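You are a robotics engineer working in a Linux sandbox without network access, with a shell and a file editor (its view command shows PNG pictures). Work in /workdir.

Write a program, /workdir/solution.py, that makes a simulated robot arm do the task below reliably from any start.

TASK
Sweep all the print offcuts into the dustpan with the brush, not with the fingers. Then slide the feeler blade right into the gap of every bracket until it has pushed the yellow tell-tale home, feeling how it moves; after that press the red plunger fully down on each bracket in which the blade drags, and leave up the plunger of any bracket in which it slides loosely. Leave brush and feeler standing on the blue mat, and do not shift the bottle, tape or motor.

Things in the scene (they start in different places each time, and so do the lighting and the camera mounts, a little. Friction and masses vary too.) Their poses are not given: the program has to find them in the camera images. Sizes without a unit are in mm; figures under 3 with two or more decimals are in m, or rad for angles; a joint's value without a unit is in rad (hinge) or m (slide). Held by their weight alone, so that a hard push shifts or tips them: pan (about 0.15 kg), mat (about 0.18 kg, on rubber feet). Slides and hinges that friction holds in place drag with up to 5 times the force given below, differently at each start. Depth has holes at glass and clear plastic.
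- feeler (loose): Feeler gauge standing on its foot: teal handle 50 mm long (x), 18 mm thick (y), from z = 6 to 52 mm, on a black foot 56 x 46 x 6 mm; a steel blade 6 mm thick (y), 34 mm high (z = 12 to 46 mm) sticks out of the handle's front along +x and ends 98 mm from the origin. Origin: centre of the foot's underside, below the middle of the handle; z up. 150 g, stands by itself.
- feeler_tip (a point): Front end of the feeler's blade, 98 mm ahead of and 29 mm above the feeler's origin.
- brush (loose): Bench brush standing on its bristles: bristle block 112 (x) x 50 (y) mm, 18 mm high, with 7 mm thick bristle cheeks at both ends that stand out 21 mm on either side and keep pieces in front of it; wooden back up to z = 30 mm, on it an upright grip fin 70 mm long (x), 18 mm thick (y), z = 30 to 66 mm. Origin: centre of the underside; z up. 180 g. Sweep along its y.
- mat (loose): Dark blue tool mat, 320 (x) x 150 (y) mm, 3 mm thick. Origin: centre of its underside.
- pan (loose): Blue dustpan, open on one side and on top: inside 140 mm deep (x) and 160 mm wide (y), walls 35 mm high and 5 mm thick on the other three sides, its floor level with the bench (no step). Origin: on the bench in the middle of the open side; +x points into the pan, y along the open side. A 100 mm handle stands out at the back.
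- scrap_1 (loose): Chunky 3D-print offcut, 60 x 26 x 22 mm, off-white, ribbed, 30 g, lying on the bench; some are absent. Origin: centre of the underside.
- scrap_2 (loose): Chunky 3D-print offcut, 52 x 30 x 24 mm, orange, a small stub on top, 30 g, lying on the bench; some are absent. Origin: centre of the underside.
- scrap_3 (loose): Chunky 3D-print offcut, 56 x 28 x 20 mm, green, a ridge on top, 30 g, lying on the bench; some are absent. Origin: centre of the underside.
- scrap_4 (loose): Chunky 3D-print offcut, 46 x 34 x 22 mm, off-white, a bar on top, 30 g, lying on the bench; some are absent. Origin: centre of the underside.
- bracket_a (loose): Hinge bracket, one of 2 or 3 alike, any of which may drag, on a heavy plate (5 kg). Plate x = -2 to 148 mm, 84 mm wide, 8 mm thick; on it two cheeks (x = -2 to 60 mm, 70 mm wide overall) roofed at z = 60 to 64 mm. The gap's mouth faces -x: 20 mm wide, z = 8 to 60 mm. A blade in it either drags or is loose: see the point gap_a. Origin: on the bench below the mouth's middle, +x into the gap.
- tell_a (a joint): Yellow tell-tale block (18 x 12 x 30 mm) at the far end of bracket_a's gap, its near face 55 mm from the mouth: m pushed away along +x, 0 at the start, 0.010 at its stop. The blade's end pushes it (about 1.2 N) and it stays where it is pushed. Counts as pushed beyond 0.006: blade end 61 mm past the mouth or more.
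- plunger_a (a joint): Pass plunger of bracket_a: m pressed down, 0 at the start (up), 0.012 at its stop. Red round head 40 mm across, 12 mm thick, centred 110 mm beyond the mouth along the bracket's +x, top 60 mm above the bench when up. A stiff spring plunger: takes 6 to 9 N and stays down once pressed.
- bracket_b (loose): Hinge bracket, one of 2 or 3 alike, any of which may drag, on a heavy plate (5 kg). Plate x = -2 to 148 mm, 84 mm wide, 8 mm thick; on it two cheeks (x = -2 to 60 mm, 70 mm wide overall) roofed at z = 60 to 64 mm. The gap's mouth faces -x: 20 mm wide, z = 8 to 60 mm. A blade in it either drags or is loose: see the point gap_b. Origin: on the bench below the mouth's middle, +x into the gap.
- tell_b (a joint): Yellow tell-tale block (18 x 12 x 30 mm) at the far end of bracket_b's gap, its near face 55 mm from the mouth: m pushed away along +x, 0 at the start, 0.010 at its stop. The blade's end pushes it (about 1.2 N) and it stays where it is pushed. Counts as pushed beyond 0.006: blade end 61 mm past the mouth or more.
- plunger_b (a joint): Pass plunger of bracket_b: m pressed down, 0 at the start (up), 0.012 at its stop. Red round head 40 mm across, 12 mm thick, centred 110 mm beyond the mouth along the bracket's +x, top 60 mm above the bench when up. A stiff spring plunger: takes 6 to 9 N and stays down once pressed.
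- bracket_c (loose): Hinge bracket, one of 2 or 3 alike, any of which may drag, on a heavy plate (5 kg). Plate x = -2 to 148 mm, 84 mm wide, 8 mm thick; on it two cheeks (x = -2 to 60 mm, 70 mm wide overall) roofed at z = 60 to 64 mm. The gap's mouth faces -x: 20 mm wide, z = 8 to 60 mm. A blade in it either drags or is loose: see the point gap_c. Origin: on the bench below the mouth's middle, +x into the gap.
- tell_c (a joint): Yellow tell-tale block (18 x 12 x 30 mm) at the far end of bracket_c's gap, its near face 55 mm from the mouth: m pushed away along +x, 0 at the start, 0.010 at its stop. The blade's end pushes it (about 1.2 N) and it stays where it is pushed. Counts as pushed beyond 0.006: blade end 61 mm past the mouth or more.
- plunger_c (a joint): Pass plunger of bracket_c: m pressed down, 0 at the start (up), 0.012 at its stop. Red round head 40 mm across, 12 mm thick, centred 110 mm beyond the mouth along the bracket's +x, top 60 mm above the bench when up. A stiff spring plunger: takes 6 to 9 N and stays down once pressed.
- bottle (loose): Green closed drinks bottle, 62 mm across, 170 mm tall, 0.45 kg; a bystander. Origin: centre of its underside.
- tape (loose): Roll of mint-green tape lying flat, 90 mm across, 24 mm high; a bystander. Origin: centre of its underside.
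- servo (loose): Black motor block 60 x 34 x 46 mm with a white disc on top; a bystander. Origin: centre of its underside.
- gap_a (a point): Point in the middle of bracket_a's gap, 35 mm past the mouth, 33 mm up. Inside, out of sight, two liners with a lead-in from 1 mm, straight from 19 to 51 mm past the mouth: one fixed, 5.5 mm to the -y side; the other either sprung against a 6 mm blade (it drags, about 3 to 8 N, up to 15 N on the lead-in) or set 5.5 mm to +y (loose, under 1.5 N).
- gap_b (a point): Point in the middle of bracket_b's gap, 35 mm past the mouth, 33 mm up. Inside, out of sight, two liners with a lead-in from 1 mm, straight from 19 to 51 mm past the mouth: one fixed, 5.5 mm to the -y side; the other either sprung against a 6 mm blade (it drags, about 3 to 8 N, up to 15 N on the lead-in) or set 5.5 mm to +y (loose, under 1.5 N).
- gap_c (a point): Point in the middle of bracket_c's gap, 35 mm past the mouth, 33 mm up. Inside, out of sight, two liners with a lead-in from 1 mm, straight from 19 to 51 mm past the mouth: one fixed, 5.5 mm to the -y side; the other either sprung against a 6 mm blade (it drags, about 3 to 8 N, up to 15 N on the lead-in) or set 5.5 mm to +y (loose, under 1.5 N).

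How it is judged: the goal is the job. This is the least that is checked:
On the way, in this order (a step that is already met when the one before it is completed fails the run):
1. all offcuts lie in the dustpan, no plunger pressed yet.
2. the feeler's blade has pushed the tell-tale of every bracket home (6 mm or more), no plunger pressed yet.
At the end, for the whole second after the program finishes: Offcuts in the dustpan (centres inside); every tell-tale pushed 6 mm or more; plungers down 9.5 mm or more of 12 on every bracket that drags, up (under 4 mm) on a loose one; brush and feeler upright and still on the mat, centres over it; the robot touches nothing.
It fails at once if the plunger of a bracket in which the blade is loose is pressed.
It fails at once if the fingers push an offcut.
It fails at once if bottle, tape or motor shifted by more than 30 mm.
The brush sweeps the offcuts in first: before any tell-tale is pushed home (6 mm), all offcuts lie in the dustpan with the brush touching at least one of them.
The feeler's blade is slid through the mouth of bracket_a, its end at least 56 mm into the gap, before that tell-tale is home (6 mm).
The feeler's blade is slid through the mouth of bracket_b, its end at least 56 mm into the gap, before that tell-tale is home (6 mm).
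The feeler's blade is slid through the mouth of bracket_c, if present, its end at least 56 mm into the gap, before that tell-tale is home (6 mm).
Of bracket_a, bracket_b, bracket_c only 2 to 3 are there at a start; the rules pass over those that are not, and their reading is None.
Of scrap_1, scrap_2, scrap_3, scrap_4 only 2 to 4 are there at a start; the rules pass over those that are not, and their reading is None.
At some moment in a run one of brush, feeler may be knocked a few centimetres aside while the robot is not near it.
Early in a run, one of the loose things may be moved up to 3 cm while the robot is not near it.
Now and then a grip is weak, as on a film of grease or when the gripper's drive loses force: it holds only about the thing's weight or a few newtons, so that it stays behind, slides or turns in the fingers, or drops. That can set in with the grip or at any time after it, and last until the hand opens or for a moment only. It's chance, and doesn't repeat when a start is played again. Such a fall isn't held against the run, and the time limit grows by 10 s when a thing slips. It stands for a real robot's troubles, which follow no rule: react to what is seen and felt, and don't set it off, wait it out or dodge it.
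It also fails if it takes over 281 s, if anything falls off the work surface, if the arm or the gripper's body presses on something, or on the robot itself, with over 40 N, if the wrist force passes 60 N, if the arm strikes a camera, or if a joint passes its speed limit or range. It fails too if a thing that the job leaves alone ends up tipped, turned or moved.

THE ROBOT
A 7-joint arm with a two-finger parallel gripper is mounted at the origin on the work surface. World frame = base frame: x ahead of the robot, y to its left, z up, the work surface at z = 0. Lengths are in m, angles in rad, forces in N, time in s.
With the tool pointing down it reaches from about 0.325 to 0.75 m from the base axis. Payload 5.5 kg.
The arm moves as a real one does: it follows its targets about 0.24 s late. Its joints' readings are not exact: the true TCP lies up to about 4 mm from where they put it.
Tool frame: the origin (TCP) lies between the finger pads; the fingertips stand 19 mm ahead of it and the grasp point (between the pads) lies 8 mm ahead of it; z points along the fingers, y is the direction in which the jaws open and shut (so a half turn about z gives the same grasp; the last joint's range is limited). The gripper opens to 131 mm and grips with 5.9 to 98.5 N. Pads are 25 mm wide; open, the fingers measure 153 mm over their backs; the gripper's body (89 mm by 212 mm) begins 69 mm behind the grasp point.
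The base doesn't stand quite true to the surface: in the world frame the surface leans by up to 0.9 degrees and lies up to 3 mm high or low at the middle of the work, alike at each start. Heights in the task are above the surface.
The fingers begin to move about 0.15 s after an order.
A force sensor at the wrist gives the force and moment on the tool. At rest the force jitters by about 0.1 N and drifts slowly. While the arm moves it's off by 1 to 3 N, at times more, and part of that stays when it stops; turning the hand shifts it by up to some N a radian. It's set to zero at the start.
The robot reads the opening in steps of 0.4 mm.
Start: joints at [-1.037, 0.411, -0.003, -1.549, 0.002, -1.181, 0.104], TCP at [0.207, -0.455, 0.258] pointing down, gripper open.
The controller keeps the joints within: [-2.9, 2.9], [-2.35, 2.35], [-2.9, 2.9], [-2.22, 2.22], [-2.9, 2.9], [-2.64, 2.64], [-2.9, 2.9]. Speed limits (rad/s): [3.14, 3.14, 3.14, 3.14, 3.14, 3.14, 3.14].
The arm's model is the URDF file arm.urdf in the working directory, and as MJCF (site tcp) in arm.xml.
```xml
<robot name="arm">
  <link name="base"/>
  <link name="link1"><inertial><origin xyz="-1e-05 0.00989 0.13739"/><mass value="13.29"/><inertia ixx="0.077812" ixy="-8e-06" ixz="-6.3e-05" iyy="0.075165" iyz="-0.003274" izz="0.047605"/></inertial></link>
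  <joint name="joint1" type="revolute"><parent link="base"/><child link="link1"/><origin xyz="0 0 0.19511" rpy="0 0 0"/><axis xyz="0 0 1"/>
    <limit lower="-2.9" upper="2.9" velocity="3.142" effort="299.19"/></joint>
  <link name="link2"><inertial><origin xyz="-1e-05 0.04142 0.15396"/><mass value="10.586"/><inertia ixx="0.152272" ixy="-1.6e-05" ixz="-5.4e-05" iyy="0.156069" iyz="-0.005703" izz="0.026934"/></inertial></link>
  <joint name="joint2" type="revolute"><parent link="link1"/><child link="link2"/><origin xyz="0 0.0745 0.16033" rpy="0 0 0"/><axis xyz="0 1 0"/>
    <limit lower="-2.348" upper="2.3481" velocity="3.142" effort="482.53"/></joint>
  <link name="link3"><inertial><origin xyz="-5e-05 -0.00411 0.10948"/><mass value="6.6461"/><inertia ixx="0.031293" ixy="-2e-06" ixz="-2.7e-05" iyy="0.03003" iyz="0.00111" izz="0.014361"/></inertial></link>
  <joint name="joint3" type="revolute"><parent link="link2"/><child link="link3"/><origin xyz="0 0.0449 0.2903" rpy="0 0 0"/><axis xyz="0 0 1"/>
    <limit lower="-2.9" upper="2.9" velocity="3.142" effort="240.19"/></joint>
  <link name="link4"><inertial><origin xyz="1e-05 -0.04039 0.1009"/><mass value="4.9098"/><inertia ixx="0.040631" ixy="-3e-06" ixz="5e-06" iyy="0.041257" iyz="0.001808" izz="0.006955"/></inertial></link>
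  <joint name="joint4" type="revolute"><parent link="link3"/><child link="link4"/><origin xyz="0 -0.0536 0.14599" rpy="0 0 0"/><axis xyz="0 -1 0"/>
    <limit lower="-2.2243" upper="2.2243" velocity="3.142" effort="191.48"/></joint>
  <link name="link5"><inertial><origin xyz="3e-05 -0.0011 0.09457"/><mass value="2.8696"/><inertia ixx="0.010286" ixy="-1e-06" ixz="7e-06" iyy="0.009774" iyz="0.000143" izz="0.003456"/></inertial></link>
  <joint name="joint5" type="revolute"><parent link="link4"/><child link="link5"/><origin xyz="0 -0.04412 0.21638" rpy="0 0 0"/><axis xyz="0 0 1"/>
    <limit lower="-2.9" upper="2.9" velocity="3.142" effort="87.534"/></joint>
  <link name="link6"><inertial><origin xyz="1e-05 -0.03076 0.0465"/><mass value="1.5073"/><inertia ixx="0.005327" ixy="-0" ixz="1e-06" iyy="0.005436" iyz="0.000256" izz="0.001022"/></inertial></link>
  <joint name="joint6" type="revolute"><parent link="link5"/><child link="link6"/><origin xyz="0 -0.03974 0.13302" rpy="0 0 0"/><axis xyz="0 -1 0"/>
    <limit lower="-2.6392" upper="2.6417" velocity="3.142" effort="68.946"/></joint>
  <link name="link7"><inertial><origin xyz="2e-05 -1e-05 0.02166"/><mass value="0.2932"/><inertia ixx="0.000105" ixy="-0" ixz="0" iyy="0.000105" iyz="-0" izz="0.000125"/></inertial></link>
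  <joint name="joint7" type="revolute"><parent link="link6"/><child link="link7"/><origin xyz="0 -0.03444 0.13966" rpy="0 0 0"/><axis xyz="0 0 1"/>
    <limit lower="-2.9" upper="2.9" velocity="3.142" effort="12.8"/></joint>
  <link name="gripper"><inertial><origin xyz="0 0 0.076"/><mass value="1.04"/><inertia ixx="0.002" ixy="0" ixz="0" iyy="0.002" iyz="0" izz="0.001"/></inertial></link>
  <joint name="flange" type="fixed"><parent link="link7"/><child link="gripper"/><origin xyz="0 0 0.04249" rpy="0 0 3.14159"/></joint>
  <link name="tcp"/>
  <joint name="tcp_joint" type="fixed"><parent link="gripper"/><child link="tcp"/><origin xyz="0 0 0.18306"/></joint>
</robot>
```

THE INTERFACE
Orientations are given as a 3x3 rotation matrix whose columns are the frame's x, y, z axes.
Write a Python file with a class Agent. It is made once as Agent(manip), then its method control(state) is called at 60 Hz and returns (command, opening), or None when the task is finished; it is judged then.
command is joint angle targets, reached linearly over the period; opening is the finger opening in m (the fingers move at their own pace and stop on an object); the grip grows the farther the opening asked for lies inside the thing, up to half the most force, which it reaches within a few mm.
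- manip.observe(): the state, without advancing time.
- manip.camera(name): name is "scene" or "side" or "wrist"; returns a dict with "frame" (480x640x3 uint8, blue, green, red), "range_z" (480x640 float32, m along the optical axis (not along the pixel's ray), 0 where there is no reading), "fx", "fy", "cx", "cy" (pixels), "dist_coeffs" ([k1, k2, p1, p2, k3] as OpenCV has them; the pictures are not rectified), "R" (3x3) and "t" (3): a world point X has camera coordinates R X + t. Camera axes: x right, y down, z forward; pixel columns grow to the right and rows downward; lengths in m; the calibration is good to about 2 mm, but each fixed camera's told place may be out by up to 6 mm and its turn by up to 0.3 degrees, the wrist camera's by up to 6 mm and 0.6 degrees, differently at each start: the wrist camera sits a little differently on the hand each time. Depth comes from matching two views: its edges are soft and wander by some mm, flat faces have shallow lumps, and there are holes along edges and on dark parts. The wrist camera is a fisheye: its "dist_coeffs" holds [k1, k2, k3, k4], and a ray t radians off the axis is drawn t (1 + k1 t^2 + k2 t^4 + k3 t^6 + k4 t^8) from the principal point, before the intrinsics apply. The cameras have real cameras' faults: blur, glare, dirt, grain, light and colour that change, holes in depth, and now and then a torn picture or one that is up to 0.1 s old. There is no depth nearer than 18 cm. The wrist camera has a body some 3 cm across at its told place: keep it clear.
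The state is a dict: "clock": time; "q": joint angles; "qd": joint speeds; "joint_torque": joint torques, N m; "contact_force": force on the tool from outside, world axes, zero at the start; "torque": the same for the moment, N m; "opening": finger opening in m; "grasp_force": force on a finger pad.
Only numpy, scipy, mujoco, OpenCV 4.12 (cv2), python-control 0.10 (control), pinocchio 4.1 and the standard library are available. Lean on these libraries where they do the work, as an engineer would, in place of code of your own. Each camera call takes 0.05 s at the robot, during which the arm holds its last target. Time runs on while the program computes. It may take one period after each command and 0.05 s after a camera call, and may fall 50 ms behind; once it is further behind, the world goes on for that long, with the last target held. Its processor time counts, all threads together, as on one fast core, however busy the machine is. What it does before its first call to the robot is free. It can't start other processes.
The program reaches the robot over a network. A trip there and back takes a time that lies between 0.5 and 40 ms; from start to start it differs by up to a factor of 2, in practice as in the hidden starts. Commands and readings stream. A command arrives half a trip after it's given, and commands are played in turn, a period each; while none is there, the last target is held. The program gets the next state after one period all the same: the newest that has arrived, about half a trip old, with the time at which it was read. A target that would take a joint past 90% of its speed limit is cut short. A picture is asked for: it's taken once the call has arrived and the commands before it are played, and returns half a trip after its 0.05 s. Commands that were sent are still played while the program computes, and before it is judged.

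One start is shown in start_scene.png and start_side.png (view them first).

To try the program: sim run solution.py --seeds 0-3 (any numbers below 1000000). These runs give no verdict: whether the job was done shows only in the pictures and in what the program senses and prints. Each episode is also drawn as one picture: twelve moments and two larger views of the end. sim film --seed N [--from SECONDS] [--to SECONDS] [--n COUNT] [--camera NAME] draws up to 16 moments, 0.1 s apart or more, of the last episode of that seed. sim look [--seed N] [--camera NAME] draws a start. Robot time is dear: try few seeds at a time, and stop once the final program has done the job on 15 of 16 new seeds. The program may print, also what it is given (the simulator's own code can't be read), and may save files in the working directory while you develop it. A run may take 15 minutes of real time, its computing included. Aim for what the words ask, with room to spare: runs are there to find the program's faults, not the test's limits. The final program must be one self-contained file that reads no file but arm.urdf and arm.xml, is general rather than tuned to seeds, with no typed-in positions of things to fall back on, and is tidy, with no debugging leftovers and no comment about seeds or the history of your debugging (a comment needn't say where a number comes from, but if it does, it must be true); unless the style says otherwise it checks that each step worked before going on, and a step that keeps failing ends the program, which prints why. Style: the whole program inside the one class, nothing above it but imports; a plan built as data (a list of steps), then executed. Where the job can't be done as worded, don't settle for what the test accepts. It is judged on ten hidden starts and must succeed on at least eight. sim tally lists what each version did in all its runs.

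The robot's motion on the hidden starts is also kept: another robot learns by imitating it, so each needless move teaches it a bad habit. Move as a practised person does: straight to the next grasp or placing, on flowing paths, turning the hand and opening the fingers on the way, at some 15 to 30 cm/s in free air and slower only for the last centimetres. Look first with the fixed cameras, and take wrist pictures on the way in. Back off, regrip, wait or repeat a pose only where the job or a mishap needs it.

View /workdir/start_scene.png

View /workdir/start_side.png

```bash
cd /workdir; ls -la; cat arm.xml; sim --help; sim run --help; nproc; python3 -V
```

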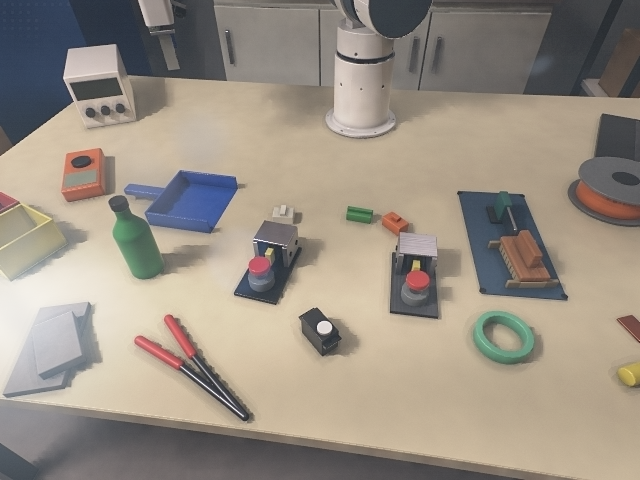

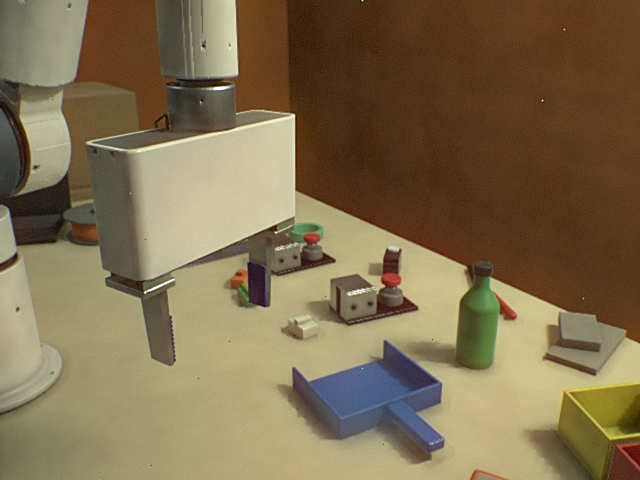

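```text
total 824
drwxr-xr-x  3 agent agent   4096 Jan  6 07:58 .
drwxr-xr-x 23 root  root    4096 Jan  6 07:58 ..
-rw-r--r--  1 agent agent   3505 Jan  1  1970 arm.urdf
-rw-r--r--  1 agent agent   2440 Jan  1  1970 arm.xml
drwxr-xr-x  2 agent agent   4096 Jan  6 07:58 pics
-rw-r--r--  1 agent agent 364322 Jan  1  1970 start_scene.png
-rw-r--r--  1 agent agent 455394 Jan  1  1970 start_side.png
<mujoco model="arm">
  <compiler angle="radian" eulerseq="XYZ"/>
  <worldbody>
    <body name="link1" pos="0 0 0.19511" euler="0 0 0">
      <joint name="joint1" axis="0 0 1" range="-2.9 2.9" armature="8.39"/>
      <inertial pos="-1e-05 0.00989 0.13739" mass="13.29" fullinertia="0.077812 0.075165 0.047605 -8e-06 -6.3e-05 -0.003274"/>
      <body name="link2" pos="0 0.0745 0.16033" euler="0 0 0">
        <joint name="joint2" axis="0 1 0" range="-2.348 2.3481" armature="14.5"/>
        <inertial pos="-1e-05 0.04142 0.15396" mass="10.586" fullinertia="0.152272 0.156069 0.026934 -1.6e-05 -5.4e-05 -0.005703"/>
        <body name="link3" pos="0 0.0449 0.2903" euler="0 0 0">
          <joint name="joint3" axis="0 0 1" range="-2.9 2.9" armature="4.79"/>
          <inertial pos="-5e-05 -0.00411 0.10948" mass="6.6461" fullinertia="0.031293 0.03003 0.014361 -2e-06 -2.7e-05 0.00111"/>
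          <body name="link4" pos="0 -0.0536 0.14599" euler="0 0 0">
            <joint name="joint4" axis="0 -1 0" range="-2.2243 2.2243" armature="2.93"/>
            <inertial pos="1e-05 -0.04039 0.1009" mass="4.9098" fullinertia="0.040631 0.041257 0.006955 -3e-06 5e-06 0.001808"/>
            <body name="link5" pos="0 -0.04412 0.21638" euler="0 0 0">
              <joint name="joint5" axis="0 0 1" range="-2.9 2.9" armature="0.953"/>
              <inertial pos="3e-05 -0.0011 0.09457" mass="2.8696" fullinertia="0.010286 0.009774 0.003456 -1e-06 7e-06 0.000143"/>
              <body name="link6" pos="0 -0.03974 0.13302" euler="0 0 0">
                <joint name="joint6" axis="0 -1 0" range="-2.6392 2.6417" armature="0.546"/>
                <inertial pos="1e-05 -0.03076 0.0465" mass="1.5073" fullinertia="0.005327 0.005436 0.001022 -0 1e-06 0.000256"/>
                <body name="link7" pos="0 -0.03444 0.13966" euler="0 0 0">
                  <joint name="joint7" axis="0 0 1" range="-2.9 2.9" armature="0.0627"/>
                  <inertial pos="2e-05 -1e-05 0.02166" mass="0.2932" fullinertia="0.000105 0.000105 0.000125 -0 0 -0"/>
                  <body name="gripper" pos="0 0 0.04249" euler="0 0 3.14159">
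                    <inertial pos="0 0 0.076" mass="1.04" diaginertia="0.002 0.002 0.001"/>
                    <site name="tcp" pos="0 0 0.18306"/>
                  </body>
                </body>
              </body>
            </body>
          </body>
        </body>
      </body>
    </body>
  </worldbody>
</mujoco>usage: sim [-h] {run,look,film,tally} ...

positional arguments:
  {run,look,film,tally}

options:
  -h, --help            show this help message and exit
usage: sim run [-h] [--seeds SEEDS] [--film] program

positional arguments:
  program

options:
  -h, --help     show this help message and exit
  --seeds SEEDS
  --film
4
Python 3.13.15
```

```bash
cd /workdir; sim look --help; sim film --help; for s in 0 1 2 3 4 5; do sim look --seed $s; done; ls pics
```

```text
usage: sim look [-h] [--seed SEED] [--camera CAMERA]

options:
  -h, --help       show this help message and exit
  --seed SEED
  --camera CAMERA
usage: sim film [-h] [--seed SEED] [--from START] [--to STOP] [--n N]
                [--camera CAMERA]

options:
  -h, --help       show this help message and exit
  --seed SEED
  --from START
  --to STOP
  --n N
  --camera CAMERA
picture: /workdir/pics/look_1.png
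picture: /workdir/pics/look_2.png
picture: /workdir/pics/look_3.png
picture: /workdir/pics/look_4.png
picture: /workdir/pics/look_5.png
picture: /workdir/pics/look_6.png
look_1.png
look_2.png
look_3.png
look_4.png
look_5.png
look_6.png
```

```bash
cd /workdir; python3 -c "
import cv2,numpy as np
im=[cv2.imread(f'pics/look_{i}.png') for i in range(1,7)]
print(im[0].shape)
cv2.imwrite('m.png',np.vstack([np.hstack(im[0:2]),np.hstack(im[2:4]),np.hstack(im[4:6])]))"
```

View /workdir/m.png

```text
(480, 640, 3)
```

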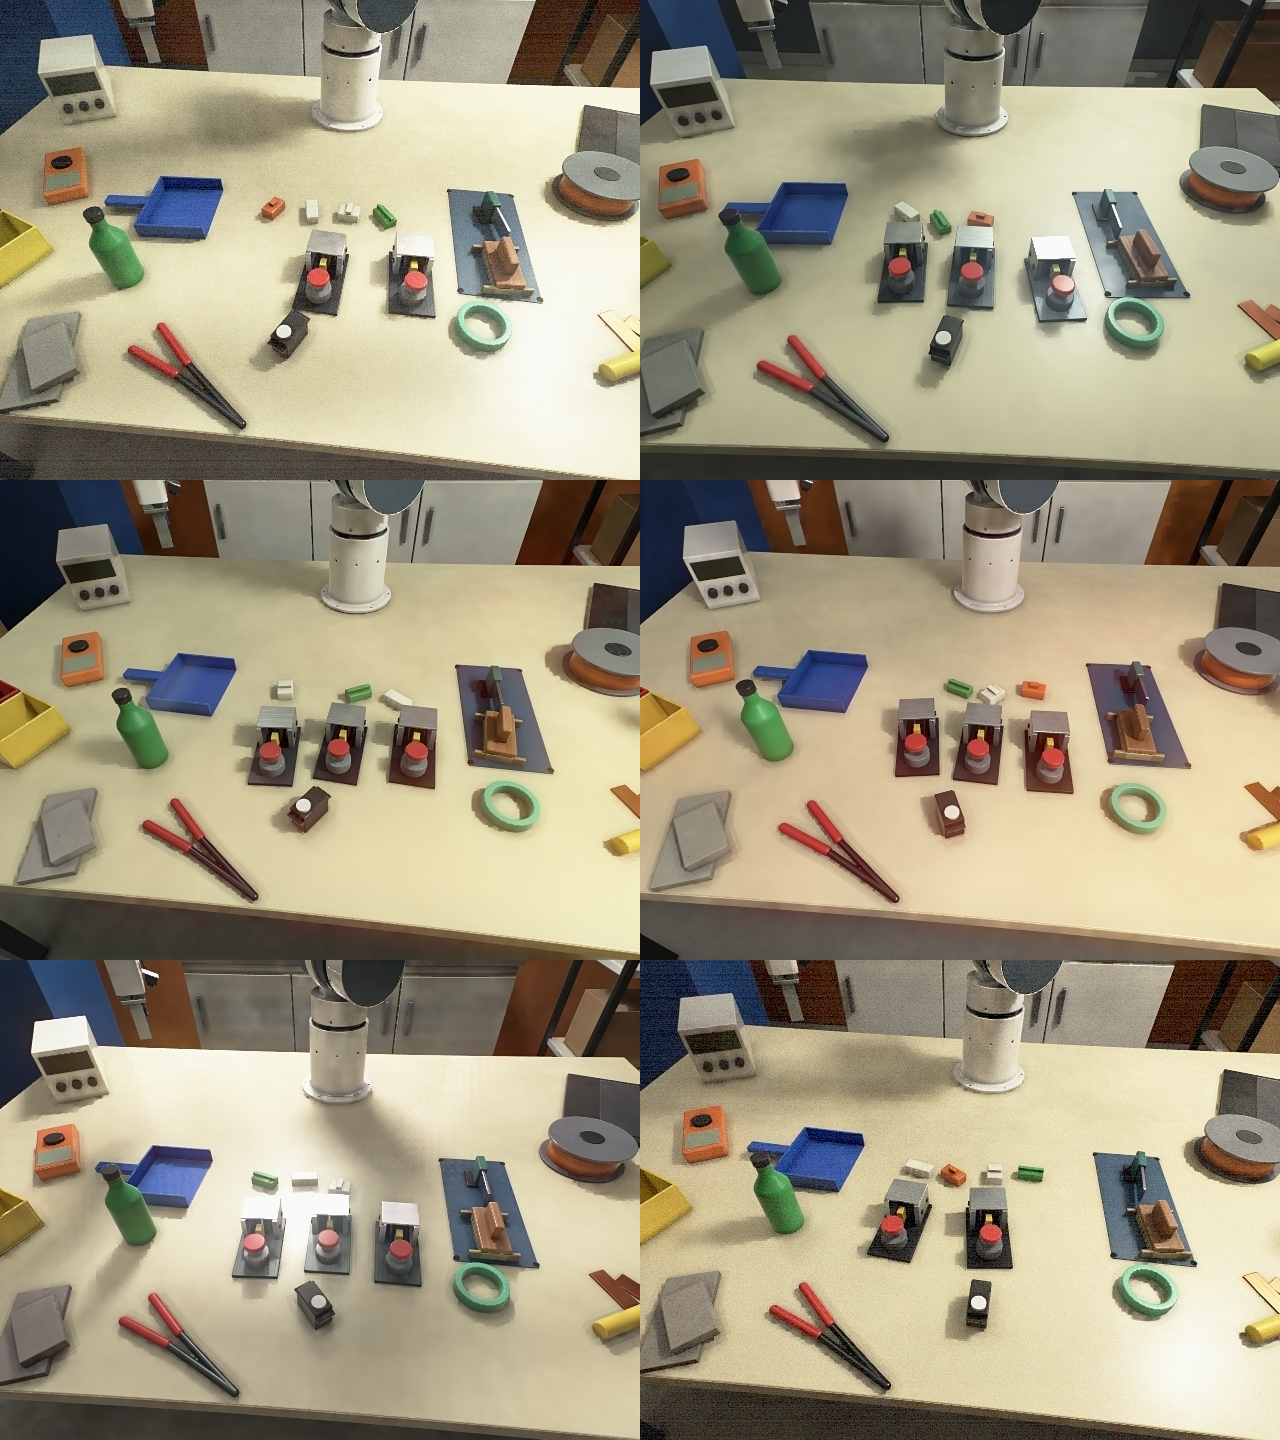

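```bash
cd /workdir; mkdir -p d; cat > probe0.py <<'E'
import numpy as np, pickle, time, os
class Agent:
    def __init__(s,m):
        s.m=m
    def control(s,st):
        d={'st':st}
        for n in ['scene','side','wrist']:
            d[n]=[s.m.camera(n) for _ in range(3)]
        k=len([f for f in os.listdir('d') if f.startswith('start')])
        pickle.dump(d,open(f'd/start{k}_{os.getpid()}.pkl','wb'))
        print(k,os.getpid(),st, s.m.observe()['clock'])
        for n in ['scene','side','wrist']:
            c=d[n][0]; print(n,{k:v for k,v in c.items() if k not in('frame','range_z')}, -np.array(c['R']).T@c['t'])
        return None
E
sim run probe0.py --seeds 0-1; ls d
```

```text
seed 0: ran (1.97 s)
  peaks (forces smoothed over 0.04 s; joint_speed as a share of its limit): {'wrist_N': 0.14, 'joint_speed': 0.0}
  printed:
    0 1226 {'clock': 0.0, 'q': array([-1.03721169,  0.4114793 , -0.00206533, -1.55583608,  0.00276163,
           -1.18108092,  0.10390591]), 'qd': array([-0.00206385, -0.00180637, -0.00205012,  0.00055028,  0.00108002,
            0.0030048 ,  0.00046888]), 'joint_torque': array([-7.74260303e-01, -8.33297634e+01, -5.14355462e+00,  2.19516578e+01,
           -1.92972519e+00, -2.92971744e-02,  5.89047481e-03]), 'contact_force': array([0., 0., 0.]), 'torque': array([-0.00155031, -0.0010028 , -0.00233191]), 'grasp_force': 0.0, 'opening': 0.13097999999999999} 0.6583
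    scene {'fx': 399.5, 'fy': 399.5, 'cx': 321.1, 'cy': 248.5, 'dist_coeffs': array([0.0338, 0.    , 0.    , 0.    , 0.    ]), 'R': array([[-0.09515584,  0.99534751,  0.01512284],
           [ 0.7302699 ,  0.08012221, -0.67844403],
           [-0.67649925, -0.05351415, -0.73449643]]), 't': array([ 0.07593232, -0.40574547,  1.22437776])} [1.13181974 0.02245171 0.62287719]
    side {'fx': 608.4, 'fy': 608.4, 'cx': 325.6333333333334, 'cy': 259.5, 'dist_coeffs': array([-0.0055,  0.    ,  0.    ,  0.    ,  0.    ]), 'R': array([[ 0.83457461, -0.55079328,  0.01058232],
           [-0.18788197, -0.30263567, -0.93440463],
           [ 0.51786638,  0.77784215, -0.35605617]]), 't': array([-0.53364541,  0.15306543,  0.91789825])} [-0.00122349 -0.9615852   0.47549559]
    wrist {'fx': 419.3, 'fy': 419.0, 'cx': 319.5, 'cy': 239.5, 'dist_coeffs': array([-0.012,  0.   ,  0.   ,  0.   ]), 'R': array([[-9.10721042e-01, -4.13021252e-01, -7.93442735e-04],
           [-4.01392967e-01,  8.84624495e-01,  2.37325069e-01],
           [-9.73183984e-02,  2.16455417e-01, -9.71429968e-01]]), 't': array([0.00887558, 0.4503641 , 0.54070002])} [ 0.24147622 -0.51177476  0.41837655]
seed 1: ran (1.94 s)
  peaks (forces smoothed over 0.04 s; joint_speed as a share of its limit): {'wrist_N': 0.14, 'joint_speed': 0.0}
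  printed:
    1 1227 {'clock': 0.0, 'q': array([-1.03720742,  0.41148322, -0.0020713 , -1.55584034,  0.00276284,
           -1.18106961,  0.10389746]), 'qd': array([-0.00171237, -0.00091372,  0.00253567,  0.00262964,  0.00138174,
            0.00118032,  0.00115751]), 'joint_torque': array([-7.73425338e-01, -8.33235504e+01, -5.14056783e+00,  2.19590536e+01,
           -1.92419079e+00, -2.69109727e-02,  5.79319698e-03]), 'contact_force': array([0., 0., 0.]), 'torque': array([ 0.00230115, -0.00526493,  0.00155768]), 'grasp_force': 0.0, 'opening': 0.13097999999999999} 0.6333
    scene {'fx': 399.5, 'fy': 399.5, 'cx': 321.1, 'cy': 248.5, 'dist_coeffs': array([0.0338, 0.    , 0.    , 0.    , 0.    ]), 'R': array([[-0.03826025,  0.99915286,  0.01515628],
           [ 0.71248691,  0.03791145, -0.70066049],
           [-0.70064153, -0.0160088 , -0.71333384]]), 't': array([ 0.03542464, -0.39838604,  1.21336751])} [ 1.13533587e+00 -8.66678813e-04  5.85865835e-01]
    side {'fx': 608.4, 'fy': 608.4, 'cx': 325.6333333333334, 'cy': 259.5, 'dist_coeffs': array([-0.0055,  0.    ,  0.    ,  0.    ,  0.    ]), 'R': array([[ 0.82763408, -0.56080741, -0.02273505],
           [-0.22457719, -0.29376233, -0.92912259],
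           [ 0.51438013,  0.77407929, -0.36907227]]), 't': array([-0.51817836,  0.17761728,  0.91546786])} [-0.00214761 -0.94706571  0.49112122]
    wrist {'fx': 419.3, 'fy': 419.0, 'cx': 319.5, 'cy': 239.5, 'dist_coeffs': array([-0.012,  0.   ,  0.   ,  0.   ]), 'R': array([[-9.10726632e-01, -4.13008935e-01, -7.88358747e-04],
           [-4.01379773e-01,  8.84630138e-01,  2.37326349e-01],
           [-9.73204969e-02,  2.16455858e-01, -9.71429659e-01]]), 't': array([0.00886889, 0.45036362, 0.54069438])} [ 0.24146463 -0.51177876  0.4183704 ]
2 run
start0_1226.pkl
start1_1227.pkl
```

```bash
cd /workdir; cat > util.py <<'E'
import numpy as np, cv2, pickle, glob
def rays(c):
    K=np.array([[c['fx'],0,c['cx']],[0,c['fy'],c['cy']],[0,0,1]])
    u,v=np.meshgrid(np.arange(640.),np.arange(480.))
    p=np.stack([u,v],-1).reshape(-1,1,2)
    d=np.array(c['dist_coeffs'],float)
    n=cv2.fisheye.undistortPoints(p,K,d) if len(d)==4 else cv2.undistortPoints(p,K,d)
    return np.concatenate([n.reshape(480,640,2),np.ones((480,640,1))],-1)
def cloud(c):
    P=rays(c)*c['range_z'][...,None]
    return (P-c['t'])@c['R'], c['range_z']>0
def top(c,x0=.2,x1=.9,y0=-.55,y1=.5,res=.001):
    P,ok=cloud(c); P=P[ok]; col=c['frame'][ok]
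    o=np.argsort(P[:,2]); P=P[o]; col=col[o]
    H,W=int((x1-x0)/res),int((y1-y0)/res)
    im=np.zeros((H,W,3),np.uint8); hz=np.zeros((H,W,3),np.uint8)
    i=((P[:,0]-x0)/res).astype(int); j=((P[:,1]-y0)/res).astype(int)
    m=(i>=0)&(i<H-1)&(j>=0)&(j<W-1)&(P[:,2]<.2)
    cz=cv2.applyColorMap(np.clip((P[m,2]+.01)/.09*255,0,255).astype(np.uint8)[:,None],cv2.COLORMAP_TURBO)[:,0]
    for a in (0,1):
        for b in (0,1):
            im[i[m]+a,j[m]+b]=col[m]; hz[i[m]+a,j[m]+b]=cz
    return im,hz
E
python3 -c "
from util import *
d=pickle.load(open(glob.glob('d/start0*')[0],'rb'))
cv2.imwrite('m.png',np.vstack(top(d['scene'][0])))
o=[]
for n in ['scene','side','wrist']:
    c=d[n][0]; P,ok=cloud(c)
    z=cv2.applyColorMap(np.clip((P[...,2]+.01)/.09*255,0,255).astype(np.uint8),cv2.COLORMAP_TURBO); z[~ok]=0
    o.append(np.hstack([c['frame'],z]))
cv2.imwrite('m2.png',np.vstack(o))
import mujoco
m=mujoco.MjModel.from_xml_path('arm.xml');dd=mujoco.MjData(m);dd.qpos[:]=d['st']['q'];mujoco.mj_forward(m,dd)
R=dd.site_xmat[0].reshape(3,3);p=dd.site_xpos[0];print(R,p)
c=d['wrist'][0];print(R.T@(-c['R'].T@c['t']-p), R.T@c['R'].T)
"
```

View /workdir/m.png

View /workdir/m2.png

```text
[[ 0.41388739 -0.91032598 -0.00195839]
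 [-0.9103016  -0.4138908   0.00673886]
 [-0.00694512 -0.0010064  -0.99997538]] [ 0.20593554 -0.4519915   0.25512356]
[ 0.06799683 -0.00777417 -0.16372145] [[-9.56536557e-04 -9.73054827e-01 -2.30571874e-01]
 [ 9.99999521e-01 -9.78334094e-04 -1.97915995e-05]
 [-2.06318014e-04 -2.30571782e-01  9.73055297e-01]]
```

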